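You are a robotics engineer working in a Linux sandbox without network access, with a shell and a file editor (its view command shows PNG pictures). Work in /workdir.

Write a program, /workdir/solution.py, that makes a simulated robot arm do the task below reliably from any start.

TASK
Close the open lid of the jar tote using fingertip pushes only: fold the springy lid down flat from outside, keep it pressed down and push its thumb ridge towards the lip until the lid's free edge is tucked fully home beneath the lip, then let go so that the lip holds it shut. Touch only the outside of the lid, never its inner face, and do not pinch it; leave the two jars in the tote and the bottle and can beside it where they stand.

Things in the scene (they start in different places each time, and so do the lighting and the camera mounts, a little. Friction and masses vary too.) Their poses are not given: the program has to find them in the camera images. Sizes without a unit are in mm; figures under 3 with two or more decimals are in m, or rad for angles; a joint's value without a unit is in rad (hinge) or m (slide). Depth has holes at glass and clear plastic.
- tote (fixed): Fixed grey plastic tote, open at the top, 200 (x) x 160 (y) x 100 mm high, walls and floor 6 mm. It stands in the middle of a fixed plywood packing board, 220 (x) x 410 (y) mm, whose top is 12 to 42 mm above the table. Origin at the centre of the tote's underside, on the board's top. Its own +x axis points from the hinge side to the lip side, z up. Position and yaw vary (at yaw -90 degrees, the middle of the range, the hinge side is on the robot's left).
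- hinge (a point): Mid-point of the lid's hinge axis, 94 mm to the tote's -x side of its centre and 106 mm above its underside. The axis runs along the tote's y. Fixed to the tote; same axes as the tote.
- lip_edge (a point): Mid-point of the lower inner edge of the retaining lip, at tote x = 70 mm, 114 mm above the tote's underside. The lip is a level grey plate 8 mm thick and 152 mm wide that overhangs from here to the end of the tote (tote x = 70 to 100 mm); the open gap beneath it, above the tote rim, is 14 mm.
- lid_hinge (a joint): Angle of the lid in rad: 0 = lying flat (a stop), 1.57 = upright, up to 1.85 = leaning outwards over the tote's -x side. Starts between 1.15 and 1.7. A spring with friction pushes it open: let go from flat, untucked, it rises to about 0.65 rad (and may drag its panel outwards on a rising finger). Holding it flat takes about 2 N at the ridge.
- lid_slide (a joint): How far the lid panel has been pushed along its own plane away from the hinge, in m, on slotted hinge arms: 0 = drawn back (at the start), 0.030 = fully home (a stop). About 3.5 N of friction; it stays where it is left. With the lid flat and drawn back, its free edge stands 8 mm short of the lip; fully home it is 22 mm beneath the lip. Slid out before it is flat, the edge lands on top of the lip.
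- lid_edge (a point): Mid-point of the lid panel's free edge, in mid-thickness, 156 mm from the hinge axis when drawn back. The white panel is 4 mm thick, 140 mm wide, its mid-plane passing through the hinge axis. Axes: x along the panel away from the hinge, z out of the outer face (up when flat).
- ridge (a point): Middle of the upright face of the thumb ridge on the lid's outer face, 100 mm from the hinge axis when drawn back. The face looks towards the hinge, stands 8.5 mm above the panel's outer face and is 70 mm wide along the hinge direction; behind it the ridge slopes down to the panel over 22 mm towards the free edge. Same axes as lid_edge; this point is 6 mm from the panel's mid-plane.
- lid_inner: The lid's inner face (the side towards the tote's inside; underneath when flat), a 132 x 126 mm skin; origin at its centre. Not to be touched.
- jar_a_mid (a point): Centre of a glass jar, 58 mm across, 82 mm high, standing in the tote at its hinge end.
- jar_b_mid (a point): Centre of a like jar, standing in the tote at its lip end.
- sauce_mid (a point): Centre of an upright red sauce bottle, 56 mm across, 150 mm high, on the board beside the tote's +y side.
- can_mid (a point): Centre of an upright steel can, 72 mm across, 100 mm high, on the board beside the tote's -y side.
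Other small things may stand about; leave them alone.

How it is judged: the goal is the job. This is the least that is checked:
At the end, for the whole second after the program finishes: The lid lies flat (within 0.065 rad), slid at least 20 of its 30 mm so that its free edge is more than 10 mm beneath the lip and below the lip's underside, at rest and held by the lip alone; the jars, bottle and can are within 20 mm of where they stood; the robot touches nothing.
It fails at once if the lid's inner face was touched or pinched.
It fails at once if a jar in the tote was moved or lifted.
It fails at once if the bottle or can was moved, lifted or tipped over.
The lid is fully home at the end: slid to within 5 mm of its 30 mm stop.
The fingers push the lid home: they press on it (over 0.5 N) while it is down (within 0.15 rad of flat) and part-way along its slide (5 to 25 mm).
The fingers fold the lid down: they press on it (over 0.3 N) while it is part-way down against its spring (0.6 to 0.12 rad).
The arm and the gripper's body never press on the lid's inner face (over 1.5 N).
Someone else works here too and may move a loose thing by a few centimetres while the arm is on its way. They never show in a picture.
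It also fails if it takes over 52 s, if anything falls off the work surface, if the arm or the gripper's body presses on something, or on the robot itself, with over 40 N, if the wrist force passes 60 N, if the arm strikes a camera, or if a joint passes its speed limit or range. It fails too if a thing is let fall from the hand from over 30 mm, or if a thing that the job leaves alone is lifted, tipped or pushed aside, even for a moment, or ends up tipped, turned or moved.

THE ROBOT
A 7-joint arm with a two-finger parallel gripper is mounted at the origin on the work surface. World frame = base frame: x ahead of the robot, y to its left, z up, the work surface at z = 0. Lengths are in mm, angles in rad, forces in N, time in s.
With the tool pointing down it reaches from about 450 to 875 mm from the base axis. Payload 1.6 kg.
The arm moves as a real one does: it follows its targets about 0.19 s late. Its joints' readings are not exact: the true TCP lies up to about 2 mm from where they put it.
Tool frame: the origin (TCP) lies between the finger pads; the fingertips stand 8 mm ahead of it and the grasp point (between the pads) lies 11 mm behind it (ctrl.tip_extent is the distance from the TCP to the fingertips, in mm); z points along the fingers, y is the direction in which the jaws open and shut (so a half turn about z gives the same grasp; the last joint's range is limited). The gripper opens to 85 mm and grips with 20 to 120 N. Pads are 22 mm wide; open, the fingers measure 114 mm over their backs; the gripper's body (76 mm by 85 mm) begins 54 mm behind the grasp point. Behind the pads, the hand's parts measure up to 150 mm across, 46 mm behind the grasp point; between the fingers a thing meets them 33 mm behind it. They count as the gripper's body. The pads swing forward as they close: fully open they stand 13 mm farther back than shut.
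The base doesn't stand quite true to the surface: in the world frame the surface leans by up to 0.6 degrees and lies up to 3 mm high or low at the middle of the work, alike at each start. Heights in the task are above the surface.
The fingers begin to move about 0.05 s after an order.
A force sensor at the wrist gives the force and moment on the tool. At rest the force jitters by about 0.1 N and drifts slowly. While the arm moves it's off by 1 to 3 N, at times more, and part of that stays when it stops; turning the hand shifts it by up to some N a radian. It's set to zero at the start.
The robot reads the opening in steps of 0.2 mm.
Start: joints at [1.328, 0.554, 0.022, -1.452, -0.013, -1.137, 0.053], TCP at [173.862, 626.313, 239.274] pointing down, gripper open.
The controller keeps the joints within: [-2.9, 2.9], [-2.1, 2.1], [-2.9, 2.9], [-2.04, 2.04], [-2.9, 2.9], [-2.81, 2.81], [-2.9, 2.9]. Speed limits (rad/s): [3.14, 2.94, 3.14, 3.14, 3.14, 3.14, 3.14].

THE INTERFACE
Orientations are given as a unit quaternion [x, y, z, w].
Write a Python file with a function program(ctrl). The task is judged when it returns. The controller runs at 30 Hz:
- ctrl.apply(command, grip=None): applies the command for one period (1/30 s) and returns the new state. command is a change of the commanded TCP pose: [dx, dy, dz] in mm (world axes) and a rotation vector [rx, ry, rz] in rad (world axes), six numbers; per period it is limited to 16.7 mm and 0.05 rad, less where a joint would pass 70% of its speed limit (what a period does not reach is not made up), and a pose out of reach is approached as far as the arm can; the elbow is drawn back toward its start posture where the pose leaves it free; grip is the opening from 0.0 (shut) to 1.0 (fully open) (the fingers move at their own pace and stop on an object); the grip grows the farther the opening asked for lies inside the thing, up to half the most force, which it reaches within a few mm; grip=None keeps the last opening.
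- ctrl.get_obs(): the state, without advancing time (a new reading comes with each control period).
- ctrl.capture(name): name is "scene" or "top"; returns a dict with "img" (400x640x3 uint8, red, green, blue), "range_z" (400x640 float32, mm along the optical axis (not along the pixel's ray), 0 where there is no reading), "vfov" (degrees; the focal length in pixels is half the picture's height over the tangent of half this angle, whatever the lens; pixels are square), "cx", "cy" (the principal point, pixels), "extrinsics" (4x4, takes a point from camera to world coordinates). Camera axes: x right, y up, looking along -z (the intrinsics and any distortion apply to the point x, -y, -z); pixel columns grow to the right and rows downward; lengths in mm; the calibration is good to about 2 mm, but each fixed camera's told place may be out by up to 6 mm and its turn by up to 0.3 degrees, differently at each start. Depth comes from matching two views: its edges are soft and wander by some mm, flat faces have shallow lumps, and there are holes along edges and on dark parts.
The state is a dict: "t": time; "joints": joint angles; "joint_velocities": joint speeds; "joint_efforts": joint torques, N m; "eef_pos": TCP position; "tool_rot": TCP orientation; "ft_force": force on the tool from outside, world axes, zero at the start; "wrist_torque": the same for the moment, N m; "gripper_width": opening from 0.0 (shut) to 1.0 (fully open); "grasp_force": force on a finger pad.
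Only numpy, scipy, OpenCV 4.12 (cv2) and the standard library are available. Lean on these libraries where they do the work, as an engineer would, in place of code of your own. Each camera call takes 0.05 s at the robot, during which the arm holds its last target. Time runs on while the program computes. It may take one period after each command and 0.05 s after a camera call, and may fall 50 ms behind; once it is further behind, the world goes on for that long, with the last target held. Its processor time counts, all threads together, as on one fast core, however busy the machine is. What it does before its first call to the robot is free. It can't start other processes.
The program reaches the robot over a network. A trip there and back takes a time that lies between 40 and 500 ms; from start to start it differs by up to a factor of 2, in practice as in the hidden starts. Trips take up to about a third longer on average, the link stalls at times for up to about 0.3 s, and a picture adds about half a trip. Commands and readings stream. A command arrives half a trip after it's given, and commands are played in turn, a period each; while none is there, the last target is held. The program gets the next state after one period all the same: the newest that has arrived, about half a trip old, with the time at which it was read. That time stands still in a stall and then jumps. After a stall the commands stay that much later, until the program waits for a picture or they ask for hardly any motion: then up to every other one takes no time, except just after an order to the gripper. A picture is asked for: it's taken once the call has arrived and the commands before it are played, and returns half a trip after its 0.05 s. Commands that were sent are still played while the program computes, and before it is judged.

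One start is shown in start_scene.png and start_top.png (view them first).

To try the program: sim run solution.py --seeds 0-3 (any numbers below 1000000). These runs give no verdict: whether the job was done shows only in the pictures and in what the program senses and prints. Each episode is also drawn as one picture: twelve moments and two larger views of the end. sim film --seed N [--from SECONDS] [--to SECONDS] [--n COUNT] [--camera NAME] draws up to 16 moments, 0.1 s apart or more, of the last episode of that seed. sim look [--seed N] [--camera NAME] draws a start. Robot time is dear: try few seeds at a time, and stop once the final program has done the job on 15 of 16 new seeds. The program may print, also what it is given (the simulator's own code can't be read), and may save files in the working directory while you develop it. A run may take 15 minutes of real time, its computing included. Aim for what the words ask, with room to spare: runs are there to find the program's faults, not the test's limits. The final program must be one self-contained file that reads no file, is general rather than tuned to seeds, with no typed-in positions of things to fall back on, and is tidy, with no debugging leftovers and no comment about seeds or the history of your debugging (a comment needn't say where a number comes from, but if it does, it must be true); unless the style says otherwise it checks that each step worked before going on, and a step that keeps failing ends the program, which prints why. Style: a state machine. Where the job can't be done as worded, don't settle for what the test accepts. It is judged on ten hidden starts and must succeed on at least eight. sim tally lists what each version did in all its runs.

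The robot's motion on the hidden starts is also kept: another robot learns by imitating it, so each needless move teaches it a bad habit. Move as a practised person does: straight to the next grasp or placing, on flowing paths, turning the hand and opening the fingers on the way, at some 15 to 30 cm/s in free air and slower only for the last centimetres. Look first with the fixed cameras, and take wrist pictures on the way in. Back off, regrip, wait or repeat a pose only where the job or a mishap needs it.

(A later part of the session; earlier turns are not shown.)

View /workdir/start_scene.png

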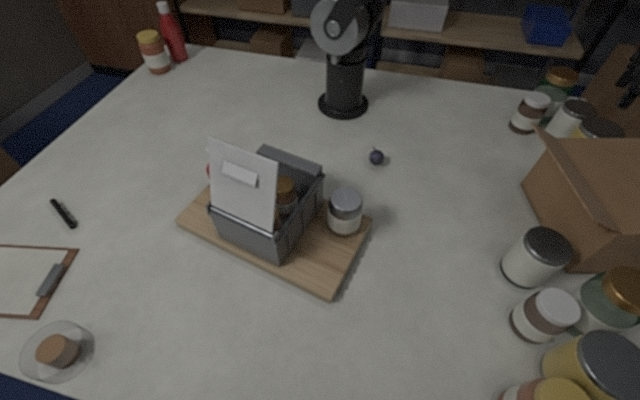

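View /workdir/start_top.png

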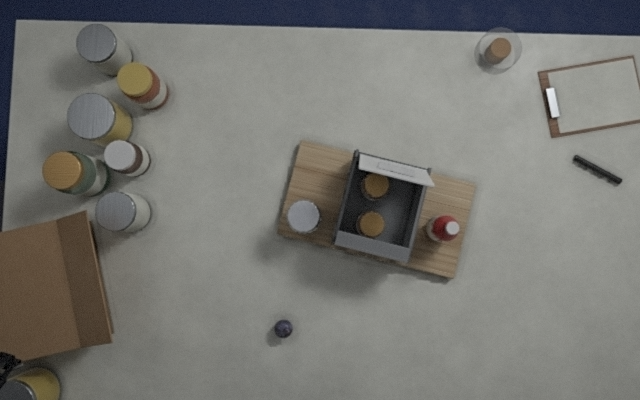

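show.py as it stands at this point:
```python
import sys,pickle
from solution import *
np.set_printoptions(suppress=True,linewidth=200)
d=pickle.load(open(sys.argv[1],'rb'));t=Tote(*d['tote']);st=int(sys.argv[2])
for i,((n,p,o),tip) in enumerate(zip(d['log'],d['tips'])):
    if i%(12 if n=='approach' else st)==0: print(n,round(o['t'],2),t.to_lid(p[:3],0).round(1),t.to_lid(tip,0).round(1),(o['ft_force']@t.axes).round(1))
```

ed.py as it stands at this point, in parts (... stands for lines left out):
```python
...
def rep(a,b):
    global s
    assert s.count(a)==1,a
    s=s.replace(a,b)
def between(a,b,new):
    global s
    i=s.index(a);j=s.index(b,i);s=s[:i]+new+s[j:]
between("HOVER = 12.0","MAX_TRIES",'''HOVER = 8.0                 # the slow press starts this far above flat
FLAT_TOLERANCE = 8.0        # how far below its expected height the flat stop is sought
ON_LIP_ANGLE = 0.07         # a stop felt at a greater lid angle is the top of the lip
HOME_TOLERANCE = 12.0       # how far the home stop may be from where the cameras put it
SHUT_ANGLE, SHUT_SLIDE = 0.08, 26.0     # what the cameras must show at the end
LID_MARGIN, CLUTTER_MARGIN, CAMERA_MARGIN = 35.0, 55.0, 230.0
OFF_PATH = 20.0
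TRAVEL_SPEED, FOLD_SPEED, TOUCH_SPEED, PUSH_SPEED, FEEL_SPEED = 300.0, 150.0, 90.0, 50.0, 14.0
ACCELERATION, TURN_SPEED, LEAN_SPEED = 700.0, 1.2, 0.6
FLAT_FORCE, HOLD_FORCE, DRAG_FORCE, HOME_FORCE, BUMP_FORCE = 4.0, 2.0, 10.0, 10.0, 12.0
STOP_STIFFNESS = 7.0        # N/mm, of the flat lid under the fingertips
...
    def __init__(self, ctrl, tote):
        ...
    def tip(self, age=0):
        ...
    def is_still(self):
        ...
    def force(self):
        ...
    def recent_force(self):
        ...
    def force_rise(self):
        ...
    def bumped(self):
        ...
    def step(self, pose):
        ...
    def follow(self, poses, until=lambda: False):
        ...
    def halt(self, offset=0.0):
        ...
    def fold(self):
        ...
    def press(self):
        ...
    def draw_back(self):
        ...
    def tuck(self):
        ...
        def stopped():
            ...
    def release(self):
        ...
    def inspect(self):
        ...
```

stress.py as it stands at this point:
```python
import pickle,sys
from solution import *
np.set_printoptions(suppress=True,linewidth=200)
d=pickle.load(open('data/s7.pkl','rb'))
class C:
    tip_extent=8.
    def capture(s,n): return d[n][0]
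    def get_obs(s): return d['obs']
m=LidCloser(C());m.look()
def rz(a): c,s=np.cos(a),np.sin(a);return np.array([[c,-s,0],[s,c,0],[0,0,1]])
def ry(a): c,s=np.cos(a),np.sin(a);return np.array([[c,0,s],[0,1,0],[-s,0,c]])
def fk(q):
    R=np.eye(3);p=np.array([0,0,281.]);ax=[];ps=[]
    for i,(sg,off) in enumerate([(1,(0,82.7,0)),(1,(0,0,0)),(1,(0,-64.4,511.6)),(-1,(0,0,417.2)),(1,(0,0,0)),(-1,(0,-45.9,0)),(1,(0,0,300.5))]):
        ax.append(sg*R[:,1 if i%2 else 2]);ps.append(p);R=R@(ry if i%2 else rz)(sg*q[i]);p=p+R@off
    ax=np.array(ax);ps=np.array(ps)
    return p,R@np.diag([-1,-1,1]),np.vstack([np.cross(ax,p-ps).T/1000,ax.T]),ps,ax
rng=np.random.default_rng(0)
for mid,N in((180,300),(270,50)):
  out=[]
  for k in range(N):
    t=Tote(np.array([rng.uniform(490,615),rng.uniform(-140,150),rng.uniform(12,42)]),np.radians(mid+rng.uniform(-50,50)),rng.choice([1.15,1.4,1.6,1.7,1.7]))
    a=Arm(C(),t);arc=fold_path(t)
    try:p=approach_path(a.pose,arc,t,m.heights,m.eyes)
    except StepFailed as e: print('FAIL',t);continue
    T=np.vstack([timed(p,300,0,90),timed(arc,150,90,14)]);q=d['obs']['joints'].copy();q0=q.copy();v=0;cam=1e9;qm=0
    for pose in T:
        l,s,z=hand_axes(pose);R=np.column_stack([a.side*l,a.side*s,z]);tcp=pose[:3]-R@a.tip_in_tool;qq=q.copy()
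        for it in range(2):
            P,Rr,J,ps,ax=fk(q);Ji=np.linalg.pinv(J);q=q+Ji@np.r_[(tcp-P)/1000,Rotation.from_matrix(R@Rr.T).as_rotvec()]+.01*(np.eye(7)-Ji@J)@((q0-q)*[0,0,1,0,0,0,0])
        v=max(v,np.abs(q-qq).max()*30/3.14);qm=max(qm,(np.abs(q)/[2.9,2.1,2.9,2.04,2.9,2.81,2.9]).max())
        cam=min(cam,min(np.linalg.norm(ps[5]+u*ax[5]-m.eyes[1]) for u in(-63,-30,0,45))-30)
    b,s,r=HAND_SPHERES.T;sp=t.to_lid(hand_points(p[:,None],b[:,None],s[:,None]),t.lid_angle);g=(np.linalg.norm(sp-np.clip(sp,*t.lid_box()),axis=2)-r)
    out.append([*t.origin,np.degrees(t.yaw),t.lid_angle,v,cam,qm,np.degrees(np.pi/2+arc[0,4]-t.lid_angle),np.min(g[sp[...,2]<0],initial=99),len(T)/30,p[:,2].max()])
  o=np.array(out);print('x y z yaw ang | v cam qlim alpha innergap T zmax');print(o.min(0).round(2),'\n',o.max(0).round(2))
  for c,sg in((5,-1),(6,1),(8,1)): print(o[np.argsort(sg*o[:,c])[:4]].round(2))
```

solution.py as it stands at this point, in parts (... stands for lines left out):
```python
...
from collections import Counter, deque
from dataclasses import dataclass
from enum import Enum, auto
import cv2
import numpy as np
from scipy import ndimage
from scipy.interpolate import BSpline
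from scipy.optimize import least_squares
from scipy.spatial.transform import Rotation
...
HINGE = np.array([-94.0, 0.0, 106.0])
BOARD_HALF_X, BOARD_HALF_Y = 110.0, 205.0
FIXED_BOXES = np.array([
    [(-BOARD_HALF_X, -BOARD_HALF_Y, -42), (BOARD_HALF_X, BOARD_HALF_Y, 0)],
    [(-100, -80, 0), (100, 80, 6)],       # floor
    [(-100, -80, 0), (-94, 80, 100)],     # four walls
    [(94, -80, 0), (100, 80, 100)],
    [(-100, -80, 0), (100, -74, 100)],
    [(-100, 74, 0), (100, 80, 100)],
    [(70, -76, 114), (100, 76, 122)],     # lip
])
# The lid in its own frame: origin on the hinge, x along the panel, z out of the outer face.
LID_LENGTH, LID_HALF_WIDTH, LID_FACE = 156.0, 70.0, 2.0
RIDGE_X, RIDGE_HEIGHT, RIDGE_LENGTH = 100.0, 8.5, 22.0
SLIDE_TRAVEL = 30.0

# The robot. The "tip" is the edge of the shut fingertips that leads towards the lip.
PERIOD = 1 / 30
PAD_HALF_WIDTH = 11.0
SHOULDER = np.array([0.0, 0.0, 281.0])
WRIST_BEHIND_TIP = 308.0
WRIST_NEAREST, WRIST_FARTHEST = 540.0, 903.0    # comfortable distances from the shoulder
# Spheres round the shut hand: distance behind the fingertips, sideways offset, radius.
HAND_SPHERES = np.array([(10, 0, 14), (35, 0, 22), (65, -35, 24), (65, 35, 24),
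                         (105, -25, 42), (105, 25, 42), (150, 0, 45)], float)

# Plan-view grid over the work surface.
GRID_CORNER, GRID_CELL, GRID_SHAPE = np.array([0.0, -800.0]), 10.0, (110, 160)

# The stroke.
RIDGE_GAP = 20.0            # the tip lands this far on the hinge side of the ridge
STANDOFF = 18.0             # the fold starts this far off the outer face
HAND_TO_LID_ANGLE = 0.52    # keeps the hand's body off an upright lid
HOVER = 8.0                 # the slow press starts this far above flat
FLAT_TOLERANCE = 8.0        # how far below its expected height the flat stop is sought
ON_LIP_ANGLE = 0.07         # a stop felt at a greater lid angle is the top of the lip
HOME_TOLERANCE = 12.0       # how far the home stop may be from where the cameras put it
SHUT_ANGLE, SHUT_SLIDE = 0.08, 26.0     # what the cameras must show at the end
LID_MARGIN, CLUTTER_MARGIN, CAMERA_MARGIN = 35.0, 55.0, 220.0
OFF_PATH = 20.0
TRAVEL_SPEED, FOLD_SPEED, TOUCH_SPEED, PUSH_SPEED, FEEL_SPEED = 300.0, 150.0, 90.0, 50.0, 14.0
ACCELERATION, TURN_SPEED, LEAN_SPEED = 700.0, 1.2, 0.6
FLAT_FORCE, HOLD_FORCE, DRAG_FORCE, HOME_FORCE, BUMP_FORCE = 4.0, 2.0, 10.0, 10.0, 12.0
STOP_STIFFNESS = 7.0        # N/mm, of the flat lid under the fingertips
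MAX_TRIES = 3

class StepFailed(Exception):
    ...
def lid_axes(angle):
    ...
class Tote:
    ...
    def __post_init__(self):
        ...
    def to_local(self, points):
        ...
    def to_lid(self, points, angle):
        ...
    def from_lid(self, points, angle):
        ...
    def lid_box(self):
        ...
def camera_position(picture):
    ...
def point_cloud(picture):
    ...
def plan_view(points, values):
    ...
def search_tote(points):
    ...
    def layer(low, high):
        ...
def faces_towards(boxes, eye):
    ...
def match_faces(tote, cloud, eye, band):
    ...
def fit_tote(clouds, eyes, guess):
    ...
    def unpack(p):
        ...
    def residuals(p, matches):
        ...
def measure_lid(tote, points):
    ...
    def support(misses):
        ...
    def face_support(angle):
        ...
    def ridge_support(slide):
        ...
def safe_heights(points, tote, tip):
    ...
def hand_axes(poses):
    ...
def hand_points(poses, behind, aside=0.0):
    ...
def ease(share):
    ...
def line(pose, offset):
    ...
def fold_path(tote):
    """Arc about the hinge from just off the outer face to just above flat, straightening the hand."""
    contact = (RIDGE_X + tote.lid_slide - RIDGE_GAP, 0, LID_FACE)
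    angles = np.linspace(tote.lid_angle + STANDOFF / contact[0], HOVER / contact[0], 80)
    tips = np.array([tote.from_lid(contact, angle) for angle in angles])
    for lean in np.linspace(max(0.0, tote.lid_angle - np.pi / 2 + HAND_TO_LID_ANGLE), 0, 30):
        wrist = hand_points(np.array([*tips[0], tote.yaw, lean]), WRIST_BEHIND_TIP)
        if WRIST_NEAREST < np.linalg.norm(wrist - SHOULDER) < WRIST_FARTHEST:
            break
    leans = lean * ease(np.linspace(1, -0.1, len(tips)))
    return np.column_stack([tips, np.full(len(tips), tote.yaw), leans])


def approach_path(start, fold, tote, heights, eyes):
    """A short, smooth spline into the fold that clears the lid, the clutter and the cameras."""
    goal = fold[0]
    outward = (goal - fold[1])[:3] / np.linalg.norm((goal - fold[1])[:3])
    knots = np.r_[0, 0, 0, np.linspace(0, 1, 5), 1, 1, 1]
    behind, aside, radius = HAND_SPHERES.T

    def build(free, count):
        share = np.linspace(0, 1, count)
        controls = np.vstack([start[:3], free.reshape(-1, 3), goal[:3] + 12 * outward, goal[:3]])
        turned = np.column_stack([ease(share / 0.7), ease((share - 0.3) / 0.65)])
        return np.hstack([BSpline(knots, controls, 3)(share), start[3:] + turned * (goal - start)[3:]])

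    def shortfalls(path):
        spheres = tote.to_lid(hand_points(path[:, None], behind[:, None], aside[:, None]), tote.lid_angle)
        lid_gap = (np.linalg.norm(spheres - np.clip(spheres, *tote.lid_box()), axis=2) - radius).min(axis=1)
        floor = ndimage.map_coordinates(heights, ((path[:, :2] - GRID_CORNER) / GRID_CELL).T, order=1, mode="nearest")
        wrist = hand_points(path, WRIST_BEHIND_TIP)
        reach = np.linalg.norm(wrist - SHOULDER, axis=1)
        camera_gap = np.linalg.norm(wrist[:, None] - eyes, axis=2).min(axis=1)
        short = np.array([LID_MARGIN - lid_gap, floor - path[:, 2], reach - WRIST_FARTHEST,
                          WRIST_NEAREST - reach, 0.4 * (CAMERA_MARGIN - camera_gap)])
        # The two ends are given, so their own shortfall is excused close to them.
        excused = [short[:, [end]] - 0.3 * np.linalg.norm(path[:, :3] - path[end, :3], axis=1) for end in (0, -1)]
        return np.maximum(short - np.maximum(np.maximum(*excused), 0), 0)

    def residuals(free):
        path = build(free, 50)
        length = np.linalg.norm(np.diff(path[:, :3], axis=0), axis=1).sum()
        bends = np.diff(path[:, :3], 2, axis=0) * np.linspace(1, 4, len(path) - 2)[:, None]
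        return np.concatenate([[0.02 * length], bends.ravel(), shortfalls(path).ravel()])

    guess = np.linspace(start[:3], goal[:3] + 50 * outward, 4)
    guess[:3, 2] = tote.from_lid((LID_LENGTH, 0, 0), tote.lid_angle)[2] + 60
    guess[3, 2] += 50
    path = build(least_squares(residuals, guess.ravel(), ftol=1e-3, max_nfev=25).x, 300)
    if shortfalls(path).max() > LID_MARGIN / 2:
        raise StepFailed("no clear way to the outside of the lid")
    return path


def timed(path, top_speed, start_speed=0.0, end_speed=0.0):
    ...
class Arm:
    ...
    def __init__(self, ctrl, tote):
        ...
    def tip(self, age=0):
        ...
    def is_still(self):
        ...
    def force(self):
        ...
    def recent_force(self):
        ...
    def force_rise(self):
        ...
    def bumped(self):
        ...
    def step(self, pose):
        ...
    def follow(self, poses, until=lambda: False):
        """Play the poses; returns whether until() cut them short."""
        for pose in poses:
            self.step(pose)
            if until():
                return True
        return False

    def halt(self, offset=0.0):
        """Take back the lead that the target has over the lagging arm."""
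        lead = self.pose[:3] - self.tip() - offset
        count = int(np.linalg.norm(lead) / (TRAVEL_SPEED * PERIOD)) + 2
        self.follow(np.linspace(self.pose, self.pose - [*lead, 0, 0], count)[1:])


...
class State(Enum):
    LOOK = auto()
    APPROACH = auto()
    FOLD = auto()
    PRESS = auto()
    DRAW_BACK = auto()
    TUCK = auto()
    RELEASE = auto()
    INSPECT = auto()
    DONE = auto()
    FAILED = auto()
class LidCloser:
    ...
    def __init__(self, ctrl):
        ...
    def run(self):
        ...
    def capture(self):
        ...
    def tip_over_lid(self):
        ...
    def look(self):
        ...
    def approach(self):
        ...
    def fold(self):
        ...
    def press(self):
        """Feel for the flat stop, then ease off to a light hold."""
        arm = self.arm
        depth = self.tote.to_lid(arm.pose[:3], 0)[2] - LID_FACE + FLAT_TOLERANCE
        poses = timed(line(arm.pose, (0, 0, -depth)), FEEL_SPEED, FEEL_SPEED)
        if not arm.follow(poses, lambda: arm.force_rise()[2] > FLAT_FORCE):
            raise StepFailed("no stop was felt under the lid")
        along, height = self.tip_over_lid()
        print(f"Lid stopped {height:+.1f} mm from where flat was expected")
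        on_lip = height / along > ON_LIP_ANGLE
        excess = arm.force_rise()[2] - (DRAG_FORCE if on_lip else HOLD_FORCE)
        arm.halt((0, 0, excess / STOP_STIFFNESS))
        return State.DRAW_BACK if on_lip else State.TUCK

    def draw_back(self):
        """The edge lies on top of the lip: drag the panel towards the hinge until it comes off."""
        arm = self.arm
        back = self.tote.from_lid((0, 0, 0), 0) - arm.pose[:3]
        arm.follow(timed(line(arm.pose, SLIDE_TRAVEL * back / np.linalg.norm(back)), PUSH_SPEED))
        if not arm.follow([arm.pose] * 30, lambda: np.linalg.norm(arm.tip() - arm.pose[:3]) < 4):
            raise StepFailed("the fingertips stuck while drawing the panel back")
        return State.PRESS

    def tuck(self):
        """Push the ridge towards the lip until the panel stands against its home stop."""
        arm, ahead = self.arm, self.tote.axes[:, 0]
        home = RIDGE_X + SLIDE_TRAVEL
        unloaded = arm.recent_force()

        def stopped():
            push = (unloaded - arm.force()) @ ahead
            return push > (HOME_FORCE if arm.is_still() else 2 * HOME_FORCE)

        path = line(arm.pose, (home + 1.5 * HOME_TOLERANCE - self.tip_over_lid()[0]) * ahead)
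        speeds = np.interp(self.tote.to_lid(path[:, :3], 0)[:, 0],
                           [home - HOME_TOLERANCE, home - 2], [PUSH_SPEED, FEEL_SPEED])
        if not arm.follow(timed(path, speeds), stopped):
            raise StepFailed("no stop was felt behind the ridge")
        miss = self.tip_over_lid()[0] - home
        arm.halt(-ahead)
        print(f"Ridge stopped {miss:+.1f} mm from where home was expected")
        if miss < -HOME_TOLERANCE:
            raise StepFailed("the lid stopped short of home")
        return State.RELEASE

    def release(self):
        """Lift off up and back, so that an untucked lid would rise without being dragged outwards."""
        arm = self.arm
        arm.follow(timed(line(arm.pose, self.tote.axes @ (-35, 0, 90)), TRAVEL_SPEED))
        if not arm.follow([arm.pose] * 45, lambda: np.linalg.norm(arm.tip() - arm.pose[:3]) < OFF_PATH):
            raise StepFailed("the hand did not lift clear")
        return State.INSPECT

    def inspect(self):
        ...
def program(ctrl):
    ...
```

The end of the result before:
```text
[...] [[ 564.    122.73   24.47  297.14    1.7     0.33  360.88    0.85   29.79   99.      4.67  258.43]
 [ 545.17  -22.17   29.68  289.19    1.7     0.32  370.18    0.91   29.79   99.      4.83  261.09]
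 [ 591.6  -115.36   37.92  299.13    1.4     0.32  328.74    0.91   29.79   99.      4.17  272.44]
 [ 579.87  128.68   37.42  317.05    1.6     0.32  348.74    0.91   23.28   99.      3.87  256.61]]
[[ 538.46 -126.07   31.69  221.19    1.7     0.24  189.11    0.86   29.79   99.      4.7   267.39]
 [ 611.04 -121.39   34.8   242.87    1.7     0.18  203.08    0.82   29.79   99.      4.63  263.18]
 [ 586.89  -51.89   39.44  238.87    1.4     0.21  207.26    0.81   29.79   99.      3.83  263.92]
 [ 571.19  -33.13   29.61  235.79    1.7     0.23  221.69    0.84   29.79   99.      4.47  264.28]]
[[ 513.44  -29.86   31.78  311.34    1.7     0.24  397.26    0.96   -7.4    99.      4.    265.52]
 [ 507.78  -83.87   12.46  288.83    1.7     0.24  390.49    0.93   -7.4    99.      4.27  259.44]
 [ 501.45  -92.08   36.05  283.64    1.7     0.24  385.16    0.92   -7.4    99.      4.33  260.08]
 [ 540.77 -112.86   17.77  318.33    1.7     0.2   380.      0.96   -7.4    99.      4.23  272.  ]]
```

```bash
cd /workdir; cat > ed3.py <<'E'
src=open('ed.py').read();exec(src[:src.index('between("HOVER')])
rep("540.0, 903.0","515.0, 903.0")
rep("HAND_TO_LID_ANGLE = 0.52    # keeps the hand's body off an upright lid","HAND_TO_LID_ANGLES = np.linspace(0.52, 0.2, 17)     # best first; they keep the hand's body off the lid")
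between("    for lean in np.linspace","        wrist =","    for lean in np.maximum(tote.lid_angle - np.pi / 2 + HAND_TO_LID_ANGLES, 0):\n")
rep("""            break
""","""            break
    else:
        raise StepFailed("the outside of the lid is out of the fingertips' reach")
""")
between("    guess = np.linspace(start","    if shortfalls(path)",'''    def solve(via):
        guess = np.vstack([np.linspace(start[:3] + (0, 0, 50), via, 3), goal[:3] + 60 * outward + (0, 0, 30)])
        return least_squares(residuals, guess.ravel(), ftol=1e-3, max_nfev=30)

    near_side = np.sign(tote.to_local(start[:3])[1])
    over_the_top = tote.from_lid((LID_LENGTH, 0, 40), tote.lid_angle) + (0, 0, 90)
    round_the_side = goal[:3] + 60 * outward + near_side * 3 * LID_HALF_WIDTH * tote.axes[:, 1]
    path = build(min(map(solve, (over_the_top, round_the_side)), key=lambda result: result.cost).x, 300)
''')
open('solution.py','w').write(s)
E
python3 ed3.py; sed -i 's/a=Arm(C(),t);arc=fold_path(t)/a=Arm(C(),t)/; s/try:p=/try:arc=fold_path(t);p=/; s/print(.FAIL.,t)/print(e,t)/' stress.py; OPENBLAS_NUM_THREADS=1 python3 stress.py
```

```text
Tote at [563. 113.  36.], yaw 2.73, lid at 1.27 rad
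x y z yaw ang | v cam qlim alpha innergap T zmax
[ 490.02 -139.44   12.08  130.02    1.15    0.16   95.9     0.73   14.9    33.5     3.3   257.62] 
 [614.55 147.59  41.91 229.95   1.7    0.5  316.29   0.94  29.79  99.     5.87 357.84]
[[ 567.07  131.37   13.85  184.53    1.7     0.5   163.53    0.8    27.5    99.      4.6   257.88]
 [ 601.12  -33.64   37.26  180.49    1.6     0.5    96.07    0.81   27.5    37.81    5.27  347.81]
 [ 607.62   19.68   39.65  163.66    1.6     0.49   98.72    0.81   28.65   37.46    5.33  350.16]
 [ 583.53 -114.86   24.78  169.68    1.7     0.49  128.45    0.8    22.92   59.85    5.33  265.15]]
[[612.28 -18.31  41.63 171.54   1.6    0.49  95.9    0.81  25.21  37.39   5.23 352.44]
 [601.12 -33.64  37.26 180.49   1.6    0.5   96.07   0.81  27.5   37.81   5.27 347.81]
 [604.09  35.92  33.88 184.36   1.7    0.47  97.56   0.82  19.48  33.5    5.53 351.39]
 [590.18 101.82  34.92 154.31   1.6    0.37  97.67   0.82  29.79  39.52   5.2  349.07]]
[[614.39 135.19  25.8  205.77   1.7    0.45 164.06   0.73  14.9   99.     4.03 258.62]
 [600.77 115.89  28.49 200.61   1.7    0.46 148.95   0.75  18.33  99.     4.13 258.18]
 [612.6   58.81  31.51 198.84   1.7    0.46 126.14   0.75  18.33  99.     4.3  259.38]
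 [604.09  35.92  33.88 184.36   1.7    0.47  97.56   0.82  19.48  33.5    5.53 351.39]]
the outside of the lid is out of the fingertips' reach Tote(origin=array([494.41901102,  75.4594174 ,  35.70473575]), yaw=np.float64(5.524195351752317), lid_angle=np.float64(1.4), lid_slide=0.0)
the outside of the lid is out of the fingertips' reach Tote(origin=array([ 597.6541311 , -136.47815714,   17.82447753]), yaw=np.float64(5.541673920889245), lid_angle=np.float64(1.7), lid_slide=0.0)
the outside of the lid is out of the fingertips' reach Tote(origin=array([507.77723462, -83.87497932,  12.4557103 ]), yaw=np.float64(5.040997130464124), lid_angle=np.float64(1.7), lid_slide=0.0)
the outside of the lid is out of the fingertips' reach Tote(origin=array([513.43953936, -29.85774279,  31.78194112]), yaw=np.float64(5.433880408903867), lid_angle=np.float64(1.7), lid_slide=0.0)
the outside of the lid is out of the fingertips' reach Tote(origin=array([591.40482873,  28.65987107,  18.04031389]), yaw=np.float64(5.532568830374959), lid_angle=np.float64(1.7), lid_slide=0.0)
the outside of the lid is out of the fingertips' reach Tote(origin=array([527.03311115,  70.35554065,  32.63176341]), yaw=np.float64(5.451146270794423), lid_angle=np.float64(1.6), lid_slide=0.0)
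the outside of the lid is out of the fingertips' reach Tote(origin=array([ 496.55036388, -133.28324047,   29.19391448]), yaw=np.float64(5.214070803902465), lid_angle=np.float64(1.6), lid_slide=0.0)
the outside of the lid is out of the fingertips' reach Tote(origin=array([ 540.77470342, -112.86295115,   17.7677804 ]), yaw=np.float64(5.555888430021782), lid_angle=np.float64(1.7), lid_slide=0.0)
the outside of the lid is out of the fingertips' reach Tote(origin=array([601.8670136 , -95.48831966,  20.8783358 ]), yaw=np.float64(5.556609873646073), lid_angle=np.float64(1.6), lid_slide=0.0)
the outside of the lid is out of the fingertips' reach Tote(origin=array([508.66299656, -73.00125162,  33.94893706]), yaw=np.float64(5.154064086902913), lid_angle=np.float64(1.7), lid_slide=0.0)
the outside of the lid is out of the fingertips' reach Tote(origin=array([492.69343683, -75.42850589,  18.23959036]), yaw=np.float64(5.397111823801027), lid_angle=np.float64(1.6), lid_slide=0.0)
x y z yaw ang | v cam qlim alpha innergap T zmax
[ 490.37 -138.63   12.24  221.19    1.15    0.16  189.13    0.78   11.46   99.      3.13  256.57] 
 [614.76 148.09  41.17 318.12   1.7    0.33 412.43   0.94  29.79  99.     5.17 270.46]
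[[564.   122.73  24.47 297.14   1.7    0.33 360.88   0.85  29.79  99.     4.67 258.36]
 [505.66  -6.88  35.41 290.58   1.6    0.33 405.12   0.94  29.79  99.     4.5  256.85]
 [579.87 128.68  37.42 317.05   1.6    0.33 348.82   0.93  29.79  99.     4.13 256.57]
 [545.17 -22.17  29.68 289.19   1.7    0.32 370.23   0.91  29.79  99.     4.87 261.4 ]]
[[ 538.46 -126.07   31.69  221.19    1.7     0.24  189.13    0.86   29.79   99.      4.7   267.5 ]
 [ 611.04 -121.39   34.8   242.87    1.7     0.18  203.08    0.82   29.79   99.      4.63  263.32]
 [ 586.89  -51.89   39.44  238.87    1.4     0.21  207.27    0.81   29.79   99.      3.83  263.7 ]
 [ 571.19  -33.13   29.61  235.79    1.7     0.23  221.69    0.84   29.79   99.      4.47  265.35]]
[[ 614.76 -117.16   33.22  310.32    1.7     0.29  316.64    0.94   11.46   99.      4.23  268.17]
 [ 501.45  -92.08   36.05  283.64    1.7     0.32  394.45    0.94   14.9    99.      4.37  258.81]
 [ 521.09  123.27   12.24  318.12    1.4     0.28  412.43    0.94   17.19   99.      3.5   257.41]
 [ 564.    122.73   24.47  297.14    1.7     0.33  360.88    0.85   29.79   99.      4.67  258.36]]
```

```bash
cd /workdir; cat solution.py tail.txt > dev.py; sim run dev.py --seeds 3-5
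cat dev.py - > f1.py <<'E'
def inject(m):
    fold=m.fold;done=[]
    def bad():
        if done: return fold()
        done.append(1);a=m.arm
        a.follow(timed(m.arc[:64],150,90));ang=np.arctan2(*m.tote.to_lid(a.pose[:3],0)[[2,0]])
        d=m.tote.axes@lid_axes(ang)[:,0]
        a.follow(timed(line(a.pose,40*d),50));a.follow([a.pose]*10);a.follow(timed(line(a.pose,-40*d),50))
        a.follow(timed(m.arc[63:],150,0,14));return State.PRESS
    m.fold_=bad
_f=LidCloser.fold
def fold(self):
    f=self.__dict__.pop('fold_',None)
    return f() if f else _f(self)
LidCloser.fold=fold
E
cat dev.py - > f2.py <<'E'
_t=LidCloser.tuck;N=[]
def tuck(self):
    N.append(1)
    if len(N)>2: return _t(self)
    a=self.arm;a.follow(timed(line(a.pose,((103,118)[len(N)-1]-self.tip_over_lid()[0])*self.tote.axes[:,0]),50));a.follow([a.pose]*8);raise StepFailed('injected')
LidCloser.tuck=tuck
E
sim run f1.py --seeds 6; sim run f2.py --seeds 7
```

```text
seed 3: ran (9.64 s, 0.33 s of it while the program computed)
  peaks (forces smoothed over 0.04 s; joint_speed as a share of its limit): {'wrist_N': 14.68, 'joint_speed': 0.19}
  printed:
    Tote at [519. -75.  36.], yaw 3.27, lid at 1.15 rad
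    Lid stopped +0.6 mm from where flat was expected
    Ridge stopped -0.2 mm from where home was expected
    Lid seen at 0.030 rad, slid 29.5 mm: home
    Done: the lid is shut.
    data/r_463151.pkl lid gap 33 cam 345 clutter 61 q4max -1.4
seed 4: ran (11.02 s, 0.24 s of it while the program computed)
  peaks (forces smoothed over 0.04 s; joint_speed as a share of its limit): {'wrist_N': 22.31, 'joint_speed': 0.31}
  printed:
    Tote at [590.   3.  42.], yaw 2.52, lid at 1.53 rad
    Lid stopped -0.0 mm from where flat was expected
    Ridge stopped -5.0 mm from where home was expected
    Lid seen at 0.045 rad, slid 32.0 mm: home
    Done: the lid is shut.
    data/r_439752.pkl lid gap 36 cam 266 clutter 79 q4max -0.71
seed 5: ran (10.24 s, 0.33 s of it while the program computed)
  peaks (forces smoothed over 0.04 s; joint_speed as a share of its limit): {'wrist_N': 17.5, 'joint_speed': 0.34}
  printed:
    Tote at [581.  86.  28.], yaw 2.82, lid at 1.46 rad
    Lid stopped +0.0 mm from where flat was expected
    Ridge stopped -2.7 mm from where home was expected
    Lid seen at 0.045 rad, slid 29.5 mm: home
    Done: the lid is shut.
    data/r_448668.pkl lid gap 35 cam 218 clutter 70 q4max -0.85
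seed 3 drawn, picture: /workdir/pics/film_14_3.png
seed 4 drawn, picture: /workdir/pics/film_14_4.png
seed 5 drawn, picture: /workdir/pics/film_14_5.png
3 run
seed 6: ran (15.12 s, 0.3 s of it while the program computed)
  peaks (forces smoothed over 0.04 s; joint_speed as a share of its limit): {'wrist_N': 36.34, 'joint_speed': 0.34}
  printed:
    Tote at [557. -45.  23.], yaw 2.96, lid at 1.49 rad
    Lid stopped +9.3 mm from where flat was expected
    Lid stopped +0.7 mm from where flat was expected
    Ridge stopped -1.9 mm from where home was expected
    Lid seen at 0.045 rad, slid 31.5 mm: home
    Done: the lid is shut.
    data/r_475830.pkl lid gap 33 cam 220 clutter 66 q4max -0.84
seed 6 drawn, picture: /workdir/pics/film_15_6.png
1 run
seed 7: ran (17.08 s, 0.45 s of it while the program computed)
  peaks (forces smoothed over 0.04 s; joint_speed as a share of its limit): {'wrist_N': 19.89, 'joint_speed': 0.27}
  printed:
    Tote at [563. 113.  36.], yaw 2.73, lid at 1.27 rad
    Lid stopped -0.6 mm from where flat was expected
    TUCK failed: injected
    Lid seen at 0.045 rad, slid 9.0 mm: not home
    Lid stopped -0.7 mm from where flat was expected
    TUCK failed: injected
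    Lid seen at 0.045 rad, slid 24.0 mm: not home
    Lid stopped -0.9 mm from where flat was expected
    Ridge stopped -4.8 mm from where home was expected
    Lid seen at 0.045 rad, slid 31.5 mm: home
    Done: the lid is shut.
    data/r_435521.pkl lid gap 34 cam 219 clutter 74 q4max -1.14
seed 7 drawn, picture: /workdir/pics/film_16_7.png
1 run
```

```bash
cd /workdir; python3 show.py data/r_439752.pkl 2 | grep -v approach; echo; python3 show.py data/r_475830.pkl 3 | grep -v -e approach -e release -e fold; echo;  python3 show.py data/r_435521.pkl 3 | grep -e tuck
```

View /workdir/pics/film_14_4.png

```text
fold 4.46 [-13.7   0.   78.8] [-38.2 -15.3 134.6] [ 0.2 -5.   1.7]
fold 4.53 [-4.9 -0.  79.9] [-37.6 -11.6 118.8] [-0.3 -5.9  0.7]
fold 4.6 [ 4.9 -0.  79.9] [-34.6  -6.7 100.5] [-0.4 -5.  -0.9]
fold 4.67 [14.1  0.  78.8] [-30.   -3.2  88.3] [-0.3 -5.7 -0.9]
fold 4.73 [21.7  0.  77. ] [-25.   -1.5  80.8] [-1.2 -4.9  0.2]
fold 4.8 [28.4  0.  74.8] [-19.8  -0.7  77.4] [-0.6 -5.2  1. ]
fold 4.87 [34.6  0.  72.1] [-14.2   0.4  76.1] [-0.6 -6.3  1.5]
fold 4.93 [40.4 -0.  69.1] [-6.8  0.5 75.4] [ 0.2 -4.7  0.6]
fold 5.0 [46.  -0.  65.5] [ 1.8  0.1 75.2] [-0.5 -6.5  0.8]
fold 5.07 [51.3  0.  61.4] [10.4 -0.2 75.5] [ 0.2 -5.8 -0.5]
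fold 5.12 [56.5  0.  56.6] [17.4 -0.4 75.5] [-0.5 -5.6 -0.3]
fold 5.2 [61.8 -0.  50.8] [25.6 -0.7 74.2] [-0.7 -4.9 -0.2]
fold 5.27 [67.2  0.  43.4] [32.2 -0.8 72. ] [-1.4 -5.3  0.9]
fold 5.33 [72.   0.  34.9] [38.3 -0.8 68.9] [-0.9 -4.8  0.5]
fold 5.4 [75.8 -0.  25.8] [44.  -0.8 65.4] [-0.5 -5.2  0.3]
fold 5.47 [78.  -0.  17.7] [49.4 -0.8 61.3] [-0.4 -4.8  0.2]
fold 5.53 [79.   0.  12.4] [54.7 -0.8 56.6] [-0.8 -5.6 -0.3]
fold 5.6 [79.4  0.  10. ] [59.9 -0.8 50.9] [-0.9 -5.9  0.8]
press 5.67 [79.4  0.   9. ] [65.3 -0.8 44.3] [-1.3 -5.1  1.5]
press 5.72 [79.4  0.   8.1] [69.7 -0.8 37.9] [-0.9 -4.7  1.9]
press 5.8 [79.4  0.   7.2] [74.5 -0.9 29.2] [-0.6 -5.1  2. ]
press 5.87 [79.4  0.   6.3] [77.2 -0.8 22. ] [-0.3 -5.4  0.8]
press 5.93 [79.4  0.   5.3] [78.4 -0.3 16.7] [ 1.1 -6.1  0.9]
press 5.99 [79.4  0.   4.4] [78.9 -0.2 13.5] [ 0.6 -6.3  1.3]
press 6.07 [79.4  0.   3.5] [79.3 -0.6 10.9] [-0.3 -5.2  1.1]
press 6.13 [79.4  0.   2.5] [79.5 -0.6  9.5] [ 0.2 -4.7  1.2]
press 6.2 [79.4  0.   1.6] [79.6 -0.6  8.5] [ 0.3 -5.   1.7]
press 6.27 [79.4  0.   0.7] [79.6 -0.6  7.5] [ 0.5 -4.6  2. ]
press 6.33 [79.4  0.  -0.2] [79.7 -0.6  6.6] [ 1.  -4.2  2.1]
press 6.39 [79.4  0.  -1.2] [79.7 -0.6  5.7] [ 0.8 -4.3  2.1]
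press 6.47 [79.4  0.  -2.1] [79.8 -0.6  4.6] [ 1.5 -4.5  1.6]
press 6.53 [79.4  0.  -3. ] [79.8 -0.6  3.7] [ 1.5 -5.   2.2]
press 6.6 [79.4  0.  -3.9] [79.8 -0.6  2.7] [ 2.2 -4.9  3.2]
press 6.67 [79.4  0.  -4.9] [79.8 -0.6  2. ] [ 3.2 -4.5  7.6]
tuck 6.73 [80.5 -0.6  2.5] [79.8 -0.6  1.5] [ 4.4 -4.6 10.7]
tuck 6.8 [83.  -0.6  2.5] [79.8 -0.7  1. ] [ 5.5 -4.3 13.8]
tuck 6.86 [86.3 -0.6  2.5] [79.8 -0.7  0.6] [ 6.2 -3.9 16.5]
tuck 6.93 [89.6 -0.6  2.5] [79.8 -0.8  0. ] [ 7.1 -3.9 20.1]
tuck 7.0 [93.  -0.6  2.5] [79.7 -0.8 -0.3] [ 7.7 -3.1 21.9]
tuck 7.07 [96.3 -0.6  2.5] [79.8 -0.8  0.4] [ 5.3 -2.7 17.2]
tuck 7.13 [99.6 -0.6  2.5] [79.9 -0.9  1.7] [-1.4 -3.5  8.4]
tuck 7.2 [103.   -0.6   2.5] [80.6 -0.6  2.4] [-3.1 -5.3  3.6]
tuck 7.27 [106.3  -0.6   2.5] [83.3 -0.1  2.4] [-2.3 -5.7  4. ]
tuck 7.33 [109.6  -0.6   2.5] [86.9  0.2  2.4] [-2.3 -5.8  3.4]
tuck 7.4 [112.9  -0.6   2.5] [91.   0.1  2.5] [-1.2 -4.8  2.6]
tuck 7.47 [116.3  -0.6   2.5] [95.  -0.1  2.6] [-0.8 -5.2  1.9]
tuck 7.53 [119.5  -0.6   2.5] [98.2 -0.3  2.8] [-2.7 -4.7  0.7]
tuck 7.6 [122.1  -0.6   2.5] [101.7  -0.4   2.9] [-2.5 -4.6  0.6]
tuck 7.67 [124.2  -0.6   2.5] [105.2  -0.5   2.9] [-2.5 -4.6  0.1]
tuck 7.72 [125.8  -0.6   2.5] [108.3  -0.6   3. ] [-2.8 -4.3  0.3]
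tuck 7.79 [127.1  -0.6   2.5] [111.7  -0.7   3.1] [-3.3 -4.1  0.1]
tuck 7.87 [128.2  -0.6   2.5] [115.4  -0.8   3.1] [-2.9 -4.5  0.6]
tuck 7.93 [129.1  -0.6   2.5] [118.6  -0.9   3.2] [-1.9 -4.2  0.2]
tuck 7.99 [130.1  -0.6   2.5] [121.   -0.9   3.3] [-2.  -4.2 -0.1]
tuck 8.06 [131.   -0.6   2.5] [123.2  -1.    3.3] [-2.7 -3.6  0. ]
tuck 8.13 [131.9  -0.6   2.5] [125.   -1.1   3.4] [-6.5 -3.  -0.7]
tuck 8.19 [132.9  -0.6   2.5] [125.   -1.2   3.6] [-7.9 -3.1 -0.3]
tuck 8.27 [124.   -1.2   3.8] [125.   -1.1   4. ] [-10.1  -3.7  -0.3]
release 8.33 [123.4  -1.2   5.3] [125.   -1.2   4.2] [-12.   -3.7  -0.5]
release 8.4 [121.9  -1.2   9.3] [125.1  -1.2   4.4] [-14.3  -3.5  -0.9]
release 8.47 [119.2  -1.2  16.1] [125.1  -1.2   4.7] [-16.2  -3.4  -1. ]
release 8.53 [115.5  -1.2  25.6] [125.1  -1.2   4.9] [-18.5  -3.1  -1.5]
release 8.6 [110.7  -1.2  37.8] [125.   -1.5   5.3] [-13.8  -2.2  -1.4]
release 8.66 [105.   -1.2  52.6] [124.8  -1.5   6. ] [-8.9 -2.1 -0.4]
release 8.73 [99.7 -1.2 66.2] [124.7  -1.6   7.2] [-4.3 -2.1 -1. ]
release 8.79 [95.5 -1.2 77.1] [124.5  -1.7   9.1] [-0.1 -4.5 -1.7]
release 8.87 [92.3 -1.2 85.3] [123.1  -2.5  14.9] [ 1.7 -5.3 -0.6]
release 8.93 [90.2 -1.2 90.7] [119.  -3.  24.] [ 1.  -6.2 -0.6]
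release 9.0 [89.3 -1.2 93.1] [114.1  -3.1  35.8] [ 0.8 -5.2 -0.8]
release 9.07 [89.  -1.2 93.8] [108.7  -3.3  49. ] [ 1.3 -5.4  0.6]
release 9.13 [89.  -1.2 93.8] [103.4  -3.5  62. ] [ 0.1 -4.6  1.7]
release 9.19 [89.  -1.2 93.8] [99.5 -3.6 71.8] [ 1.7 -4.9  0.6]

press 7.55 [79.4 -0.   8.6] [72.4 -0.5 33.3] [-2.3  3.9  2.3]
press 7.65 [79.4 -0.   7.2] [74.5  0.2 26.9] [-3.2  2.3  1.4]
press 7.76 [79.4 -0.   5.8] [77.   0.4 18.9] [-4.4  3.4  1.1]
press 7.85 [79.4 -0.   4.4] [78.3  0.2 13.6] [-3.9  4.3  1.5]
press 7.95 [78.7  0.1 12. ] [78.6  0.1 11.2] [-0.7  5.  21.2]
draw_back 8.05 [75.7  0.1 11.5] [78.5  0.  11.1] [ 1.5  6.  26.9]
draw_back 8.15 [71.   0.1 10.8] [77.6 -0.  10.8] [ 1.8  6.3 32.3]
draw_back 8.25 [66.2  0.1 10.1] [76.7 -0.  10.6] [ 0.8  5.6 36.6]
draw_back 8.35 [61.5  0.   9.4] [76.8 -0.1 11.2] [-3.7  6.9 11.3]
draw_back 8.45 [56.7  0.   8.6] [76.6 -0.6 11.5] [-1.7  4.6  1.3]
draw_back 8.55 [52.   0.   7.9] [73.6 -1.4 11.1] [-0.8  3.9  2.3]
draw_back 8.65 [49.   0.   7.5] [68.9 -1.3 10.5] [0.9 3.2 6.1]
draw_back 8.75 [49.   0.   7.5] [63.9 -1.2 10. ] [1.  3.  6.1]
draw_back 8.85 [49.   0.   7.5] [59.  -1.2  9.4] [1.2 3.3 7.1]
draw_back 8.95 [49.   0.   7.5] [54.1 -1.2  8.7] [1.  2.8 3.7]
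press 9.05 [49.   0.   6.5] [51.1 -0.9  7.6] [-0.4  3.6  3. ]
press 9.15 [49.   0.   5.2] [49.9 -0.7  7.5] [-1.5  3.8  1.2]
press 9.25 [49.   0.   3.8] [49.3 -0.6  7.7] [-1.6  4.3  1.2]
press 9.35 [49.   0.   2.4] [49.1 -0.5  7.6] [-1.3  4.3  1.8]
press 9.45 [49.   0.   1.1] [49.  -0.5  7.6] [-0.5  4.4  2.7]
press 9.56 [49.   0.  -0.3] [48.5 -0.5  7.3] [-0.3  4.4  3.6]
press 9.65 [49.   0.  -1.7] [48.4 -0.5  6.1] [-0.5  3.7  4.1]
press 9.75 [49.  0. -3.] [48.6 -0.5  4.3] [-0.4  4.2  3.2]
press 9.81 [49.   0.  -4.4] [48.7 -0.5  3.3] [-0.2  3.8  4.3]
tuck 9.95 [49.3 -0.5  3.9] [47.8 -0.5  2.6] [ 1.4  3.2 16.1]
tuck 10.06 [53.3 -0.5  3.9] [46.7 -0.4  2.2] [ 1.6  2.5 22.7]
tuck 10.15 [58.3 -0.5  3.9] [45.9 -0.4  2. ] [ 1.3  2.7 29. ]
tuck 10.25 [63.2 -0.5  3.9] [45.3 -0.4  1.9] [ 0.3  2.9 29.4]
tuck 10.35 [68.2 -0.5  3.9] [45.6 -0.6  3.1] [-5.1  4.4  2.4]
tuck 10.45 [73.2 -0.5  3.9] [50.  -0.3  3.2] [-4.8  3.1  2. ]
tuck 10.55 [78.2 -0.5  3.9] [56.2  0.2  3.4] [-4.2  3.8  1.6]
tuck 10.66 [83.2 -0.5  3.9] [61.9 -0.5  3.9] [-3.4  4.5  1.5]
tuck 10.75 [88.1 -0.5  3.9] [66.5 -0.7  4.3] [-3.4  4.8  0.8]
tuck 10.85 [93.1 -0.5  3.9] [71.4 -0.8  4.6] [-3.9  4.2  1.3]
tuck 10.95 [98.1 -0.5  3.9] [76.4 -0.9  4.6] [-2.9  4.4  1.1]
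tuck 11.05 [103.1  -0.5   3.9] [81.3 -1.   4.7] [-3.2  4.   1.2]
tuck 11.15 [108.   -0.5   3.9] [86.2 -1.   4.8] [-4.5  3.4  1.3]
tuck 11.25 [113.   -0.5   3.9] [91.1 -1.   4.8] [-4.2  4.   1.5]
tuck 11.35 [118.   -0.5   3.9] [96.1 -1.   4.8] [-4.2  3.9  1.7]
tuck 11.45 [122.1  -0.5   3.9] [101.1  -1.    4.8] [-4.   3.6  1.8]
tuck 11.55 [125.1  -0.5   3.9] [105.3  -1.    4.9] [-6.5  4.   0.8]
tuck 11.65 [127.1  -0.5   3.9] [110.5  -1.    4.9] [-6.5  4.4  1.2]
tuck 11.75 [128.6  -0.5   3.9] [115.7  -1.    4.9] [-6.7  4.   1.2]
tuck 11.85 [130.   -0.5   3.9] [120.2  -1.    4.9] [-6.7  3.8  1.1]
tuck 11.95 [131.4  -0.5   3.9] [123.5  -1.    4.9] [-6.1  4.3  0.7]
tuck 12.05 [132.8  -0.5   3.9] [125.9  -1.    4.8] [-5.8  3.8  1.1]
tuck 12.15 [134.2  -0.5   3.9] [127.8  -1.    4.7] [-6.1  3.9  0.8]
tuck 12.22 [135.6  -0.5   3.9] [128.   -1.1   4.8] [-9.3  4.1 -0. ]
tuck 12.22 [137.   -0.5   3.9] [128.   -1.1   4.8] [-9.3  4.1 -0. ]
tuck 12.45 [127.1  -1.1   5.3] [128.1  -1.2   5.6] [-15.7   4.3  -0.2]

tuck 5.72 [80.  -0.7  1.8] [79.6 -0.7  0.9] [ 3.   2.2 10.1]
tuck 5.83 [84.2 -0.7  1.8] [79.6 -0.8 -0. ] [ 5.3  2.5 16.2]
tuck 5.92 [88.9 -0.7  1.8] [79.6 -0.8 -0.7] [ 6.1  2.5 19.9]
tuck 6.03 [93.7 -0.7  1.8] [79.7 -1.   0.7] [ 1.2  3.4 10.8]
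tuck 6.12 [98.5 -0.7  1.8] [80.3 -0.7  1.7] [-3.8  2.6  3.6]
tuck 6.22 [102.6  -0.7   1.8] [85.   0.4  1.7] [-2.8  2.9  3.6]
tuck 6.33 [103.   -0.7   1.8] [90.6  0.6  1.8] [-2.1  3.3  2.7]
tuck 6.42 [103.   -0.7   1.8] [95.7  0.1  2. ] [-3.8  3.8  1.6]
tuck 6.53 [103.   -0.7   1.8] [100.   -0.2   2.4] [-3.5  4.4  0.4]
tuck 9.64 [91.9 -1.1  1.8] [88.5 -1.2  0.3] [ 3.7  2.2 12.2]
tuck 9.74 [96.8 -1.1  1.8] [88.5 -1.3  0.7] [2.3 3.3 9.2]
tuck 9.83 [101.8  -1.1   1.8] [88.7 -1.1  1.6] [-3.6  1.9  3.7]
tuck 9.94 [106.7  -1.1   1.8] [93.7 -0.3  1.7] [-3.4  3.2  3.3]
tuck 10.04 [111.6  -1.1   1.8] [99.6 -0.4  1.8] [-1.7  3.1  1.8]
tuck 10.13 [116.5  -1.1   1.8] [104.6  -1.    2.1] [-4.   4.   0.1]
tuck 10.23 [118.   -1.1   1.8] [109.7  -1.3   2.2] [-3.7  4.2 -0.1]
tuck 10.34 [118.   -1.1   1.8] [114.7  -1.3   2.4] [-3.3  5.1 -0.3]
tuck 10.43 [118.   -1.1   1.8] [116.9  -1.4   2.7] [-3.5  4.9  0.4]
tuck 13.71 [106.6  -0.7   1.5] [103.5  -0.8  -0.1] [ 1.3  5.9 11.4]
tuck 13.81 [111.6  -0.7   1.5] [103.5  -0.9  -0.4] [ 0.1  6.  12.4]
tuck 13.91 [116.6  -0.7   1.5] [103.5  -0.9   0.8] [-3.6  5.7  6.5]
tuck 14.0 [121.2  -0.7   1.5] [106.2  -0.8   1.4] [-3.4  4.   3.3]
tuck 14.1 [124.4  -0.7   1.5] [111.4  -1.2   1.4] [-2.9  3.5  3.3]
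tuck 14.21 [126.6  -0.7   1.5] [117.7  -1.5   1.6] [-1.1  3.9  2.2]
tuck 14.3 [128.3  -0.7   1.5] [121.3  -1.6   2. ] [-3.5  3.6  0.7]
tuck 14.4 [129.7  -0.7   1.5] [124.3  -1.5   2.2] [-4.   2.9  0.2]
tuck 14.51 [131.1  -0.7   1.5] [125.2  -1.8   2.5] [-9.4  4.1 -0.2]
tuck 14.6 [124.2  -1.8   2.8] [125.2  -1.8   2.9] [-12.5   4.   -0.9]
```

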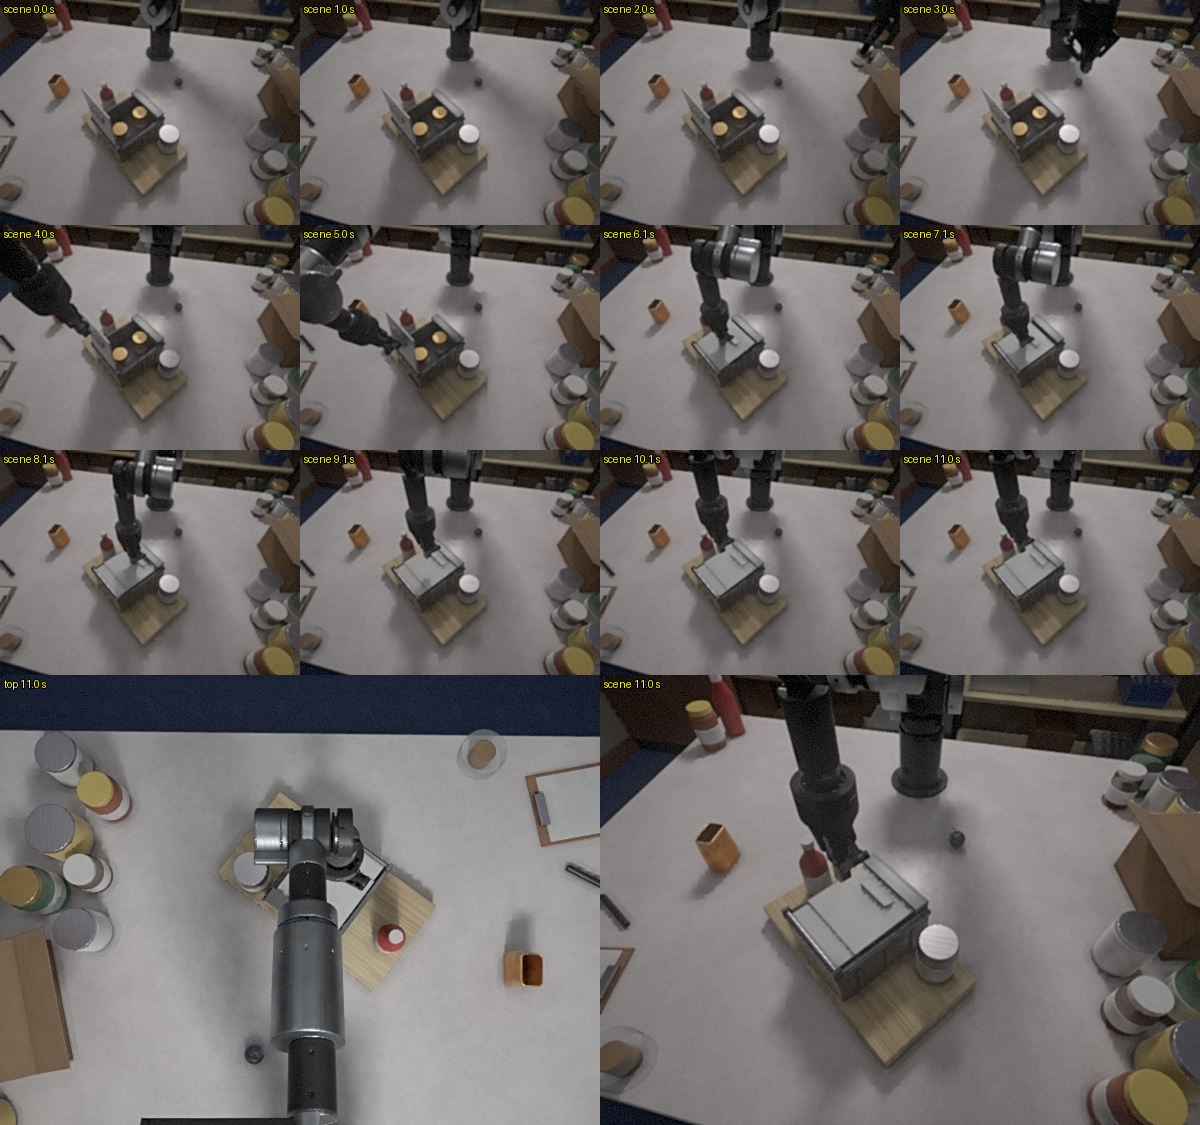

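```bash
cd /workdir; cat > ed4.py <<'E'
src=open('ed.py').read();exec(src[:src.index('between("HOVER')])
rep('''    def halt(self''','''    def seek(self, poses, until):
        """Like follow(), but gives the lagging arm time to arrive before giving up."""
        return self.follow([*poses, *[poses[-1]] * round(LONGEST_LAG / PERIOD)], until)

    def is_within(self, distance, pose):
        return np.linalg.norm(self.tip() - pose[:3]) < distance

    def halt(self''')
rep("PAD_HALF_WIDTH = 11.0","LONGEST_LAG = 1.5\nPAD_HALF_WIDTH = 11.0")
rep("FLAT_TOLERANCE = 8.0","FLAT_TOLERANCE = 6.0")
rep("0.08, 26.0","0.08, 27.0")
rep("arm.follow(poses, lambda: arm.force_rise","arm.seek(poses, lambda: arm.force_rise")
rep("arm.follow(timed(path, speeds)","arm.seek(timed(path, speeds)")
rep('''        arm.follow(timed(line(arm.pose, SLIDE_TRAVEL * back / np.linalg.norm(back)), PUSH_SPEED))
        if not arm.follow([arm.pose] * 30, lambda: np.linalg.norm(arm.tip() - arm.pose[:3]) < 4):''','''        poses = timed(line(arm.pose, SLIDE_TRAVEL * back / np.linalg.norm(back)), PUSH_SPEED)
        if not arm.seek(poses, lambda: arm.is_within(4, poses[-1])):''')
rep('''        arm.follow(timed(line(arm.pose, self.tote.axes @ (-35, 0, 90)), TRAVEL_SPEED))
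        if not arm.follow([arm.pose] * 45, lambda: np.linalg.norm(arm.tip() - arm.pose[:3]) < OFF_PATH):''','''        poses = timed(line(arm.pose, self.tote.axes @ LIFT_OFF), TRAVEL_SPEED)
        if not arm.seek(poses, lambda: arm.is_within(OFF_PATH, poses[-1])):''')
rep("OFF_PATH = 20.0","OFF_PATH = 20.0             # how far the measured tip may be from where it should be\nLIFT_OFF = (-35.0, 0.0, 90.0)           # the move that lets go, in the tote's axes")
open('solution.py','w').write(s)
E
python3 ed4.py; cat solution.py tail.txt > dev.py
cat dev.py - > f2.py <<'E'
_t=LidCloser.tuck;N=[]
def tuck(self):
    N.append(1)
    if len(N)>1: return _t(self)
    raise StepFailed('injected')
LidCloser.tuck=tuck
E
sim run f2.py --seeds 2; sim run solution.py --seeds 100-105
```

```text
seed 2: ran (13.87 s, 0.29 s of it while the program computed)
  peaks (forces smoothed over 0.04 s; joint_speed as a share of its limit): {'wrist_N': 18.33, 'joint_speed': 0.32}
  printed:
    Tote at [536. -54.  37.], yaw 2.53, lid at 1.34 rad
    Lid stopped +0.7 mm from where flat was expected
    TUCK failed: injected
    Lid seen at 0.750 rad, slid 2.0 mm: not home
    Lid stopped +0.3 mm from where flat was expected
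    Ridge stopped -1.0 mm from where home was expected
    Lid seen at 0.030 rad, slid 30.5 mm: home
    Done: the lid is shut.
    data/r_450122.pkl lid gap 33 cam 285 clutter 67 q4max -1.1
seed 2 drawn, picture: /workdir/pics/film_17_2.png
1 run
seed 100: ran (11.37 s, 0.22 s of it while the program computed)
  peaks (forces smoothed over 0.04 s; joint_speed as a share of its limit): {'wrist_N': 18.14, 'joint_speed': 0.3}
  printed:
    Tote at [583.  24.  21.], yaw 2.46, lid at 1.71 rad
    Lid stopped +0.1 mm from where flat was expected
    Ridge stopped -0.9 mm from where home was expected
    Lid seen at 0.045 rad, slid 32.5 mm: home
    Done: the lid is shut.
seed 101: ran (10.57 s, 0.3 s of it while the program computed)
  peaks (forces smoothed over 0.04 s; joint_speed as a share of its limit): {'wrist_N': 19.55, 'joint_speed': 0.35}
  printed:
    Tote at [596. -39.  36.], yaw 3.28, lid at 1.43 rad
    Lid stopped +0.1 mm from where flat was expected
    Ridge stopped +0.2 mm from where home was expected
    Lid seen at 0.030 rad, slid 30.0 mm: home
    Done: the lid is shut.
seed 102: ran (10.66 s, 0.25 s of it while the program computed)
  peaks (forces smoothed over 0.04 s; joint_speed as a share of its limit): {'wrist_N': 19.13, 'joint_speed': 0.32}
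  printed:
    Tote at [524.  26.  37.], yaw 2.84, lid at 1.66 rad
    Lid stopped +0.2 mm from where flat was expected
    Ridge stopped -2.2 mm from where home was expected
    Lid seen at 0.045 rad, slid 31.0 mm: home
    Done: the lid is shut.
seed 103: ran (9.91 s, 0.22 s of it while the program computed)
  peaks (forces smoothed over 0.04 s; joint_speed as a share of its limit): {'wrist_N': 18.16, 'joint_speed': 0.24}
  printed:
    Tote at [537. -75.  17.], yaw 3.68, lid at 1.27 rad
    Lid stopped +0.7 mm from where flat was expected
    Ridge stopped -0.0 mm from where home was expected
    Lid seen at 0.045 rad, slid 30.5 mm: home
    Done: the lid is shut.
seed 104: ran (10.04 s, 0.26 s of it while the program computed)
  peaks (forces smoothed over 0.04 s; joint_speed as a share of its limit): {'wrist_N': 15.81, 'joint_speed': 0.31}
  printed:
    Tote at [582.  57.  18.], yaw 2.58, lid at 1.45 rad
    Lid stopped +0.3 mm from where flat was expected
    Ridge stopped -5.7 mm from where home was expected
    Lid seen at 0.030 rad, slid 31.5 mm: home
    Done: the lid is shut.
seed 105: ran (10.1 s, 0.28 s of it while the program computed)
  peaks (forces smoothed over 0.04 s; joint_speed as a share of its limit): {'wrist_N': 17.56, 'joint_speed': 0.36}
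  printed:
    Tote at [567. 141.  15.], yaw 3.15, lid at 1.56 rad
    Lid stopped -0.5 mm from where flat was expected
    Ridge stopped -2.3 mm from where home was expected
    Lid seen at 0.045 rad, slid 31.5 mm: home
    Done: the lid is shut.
seed 100 drawn, picture: /workdir/pics/film_23_100.png
seed 101 drawn, picture: /workdir/pics/film_23_101.png
seed 102 drawn, picture: /workdir/pics/film_23_102.png
seed 103 drawn, picture: /workdir/pics/film_23_103.png
seed 104 drawn, picture: /workdir/pics/film_23_104.png
seed 105 drawn, picture: /workdir/pics/film_23_105.png
6 run
```

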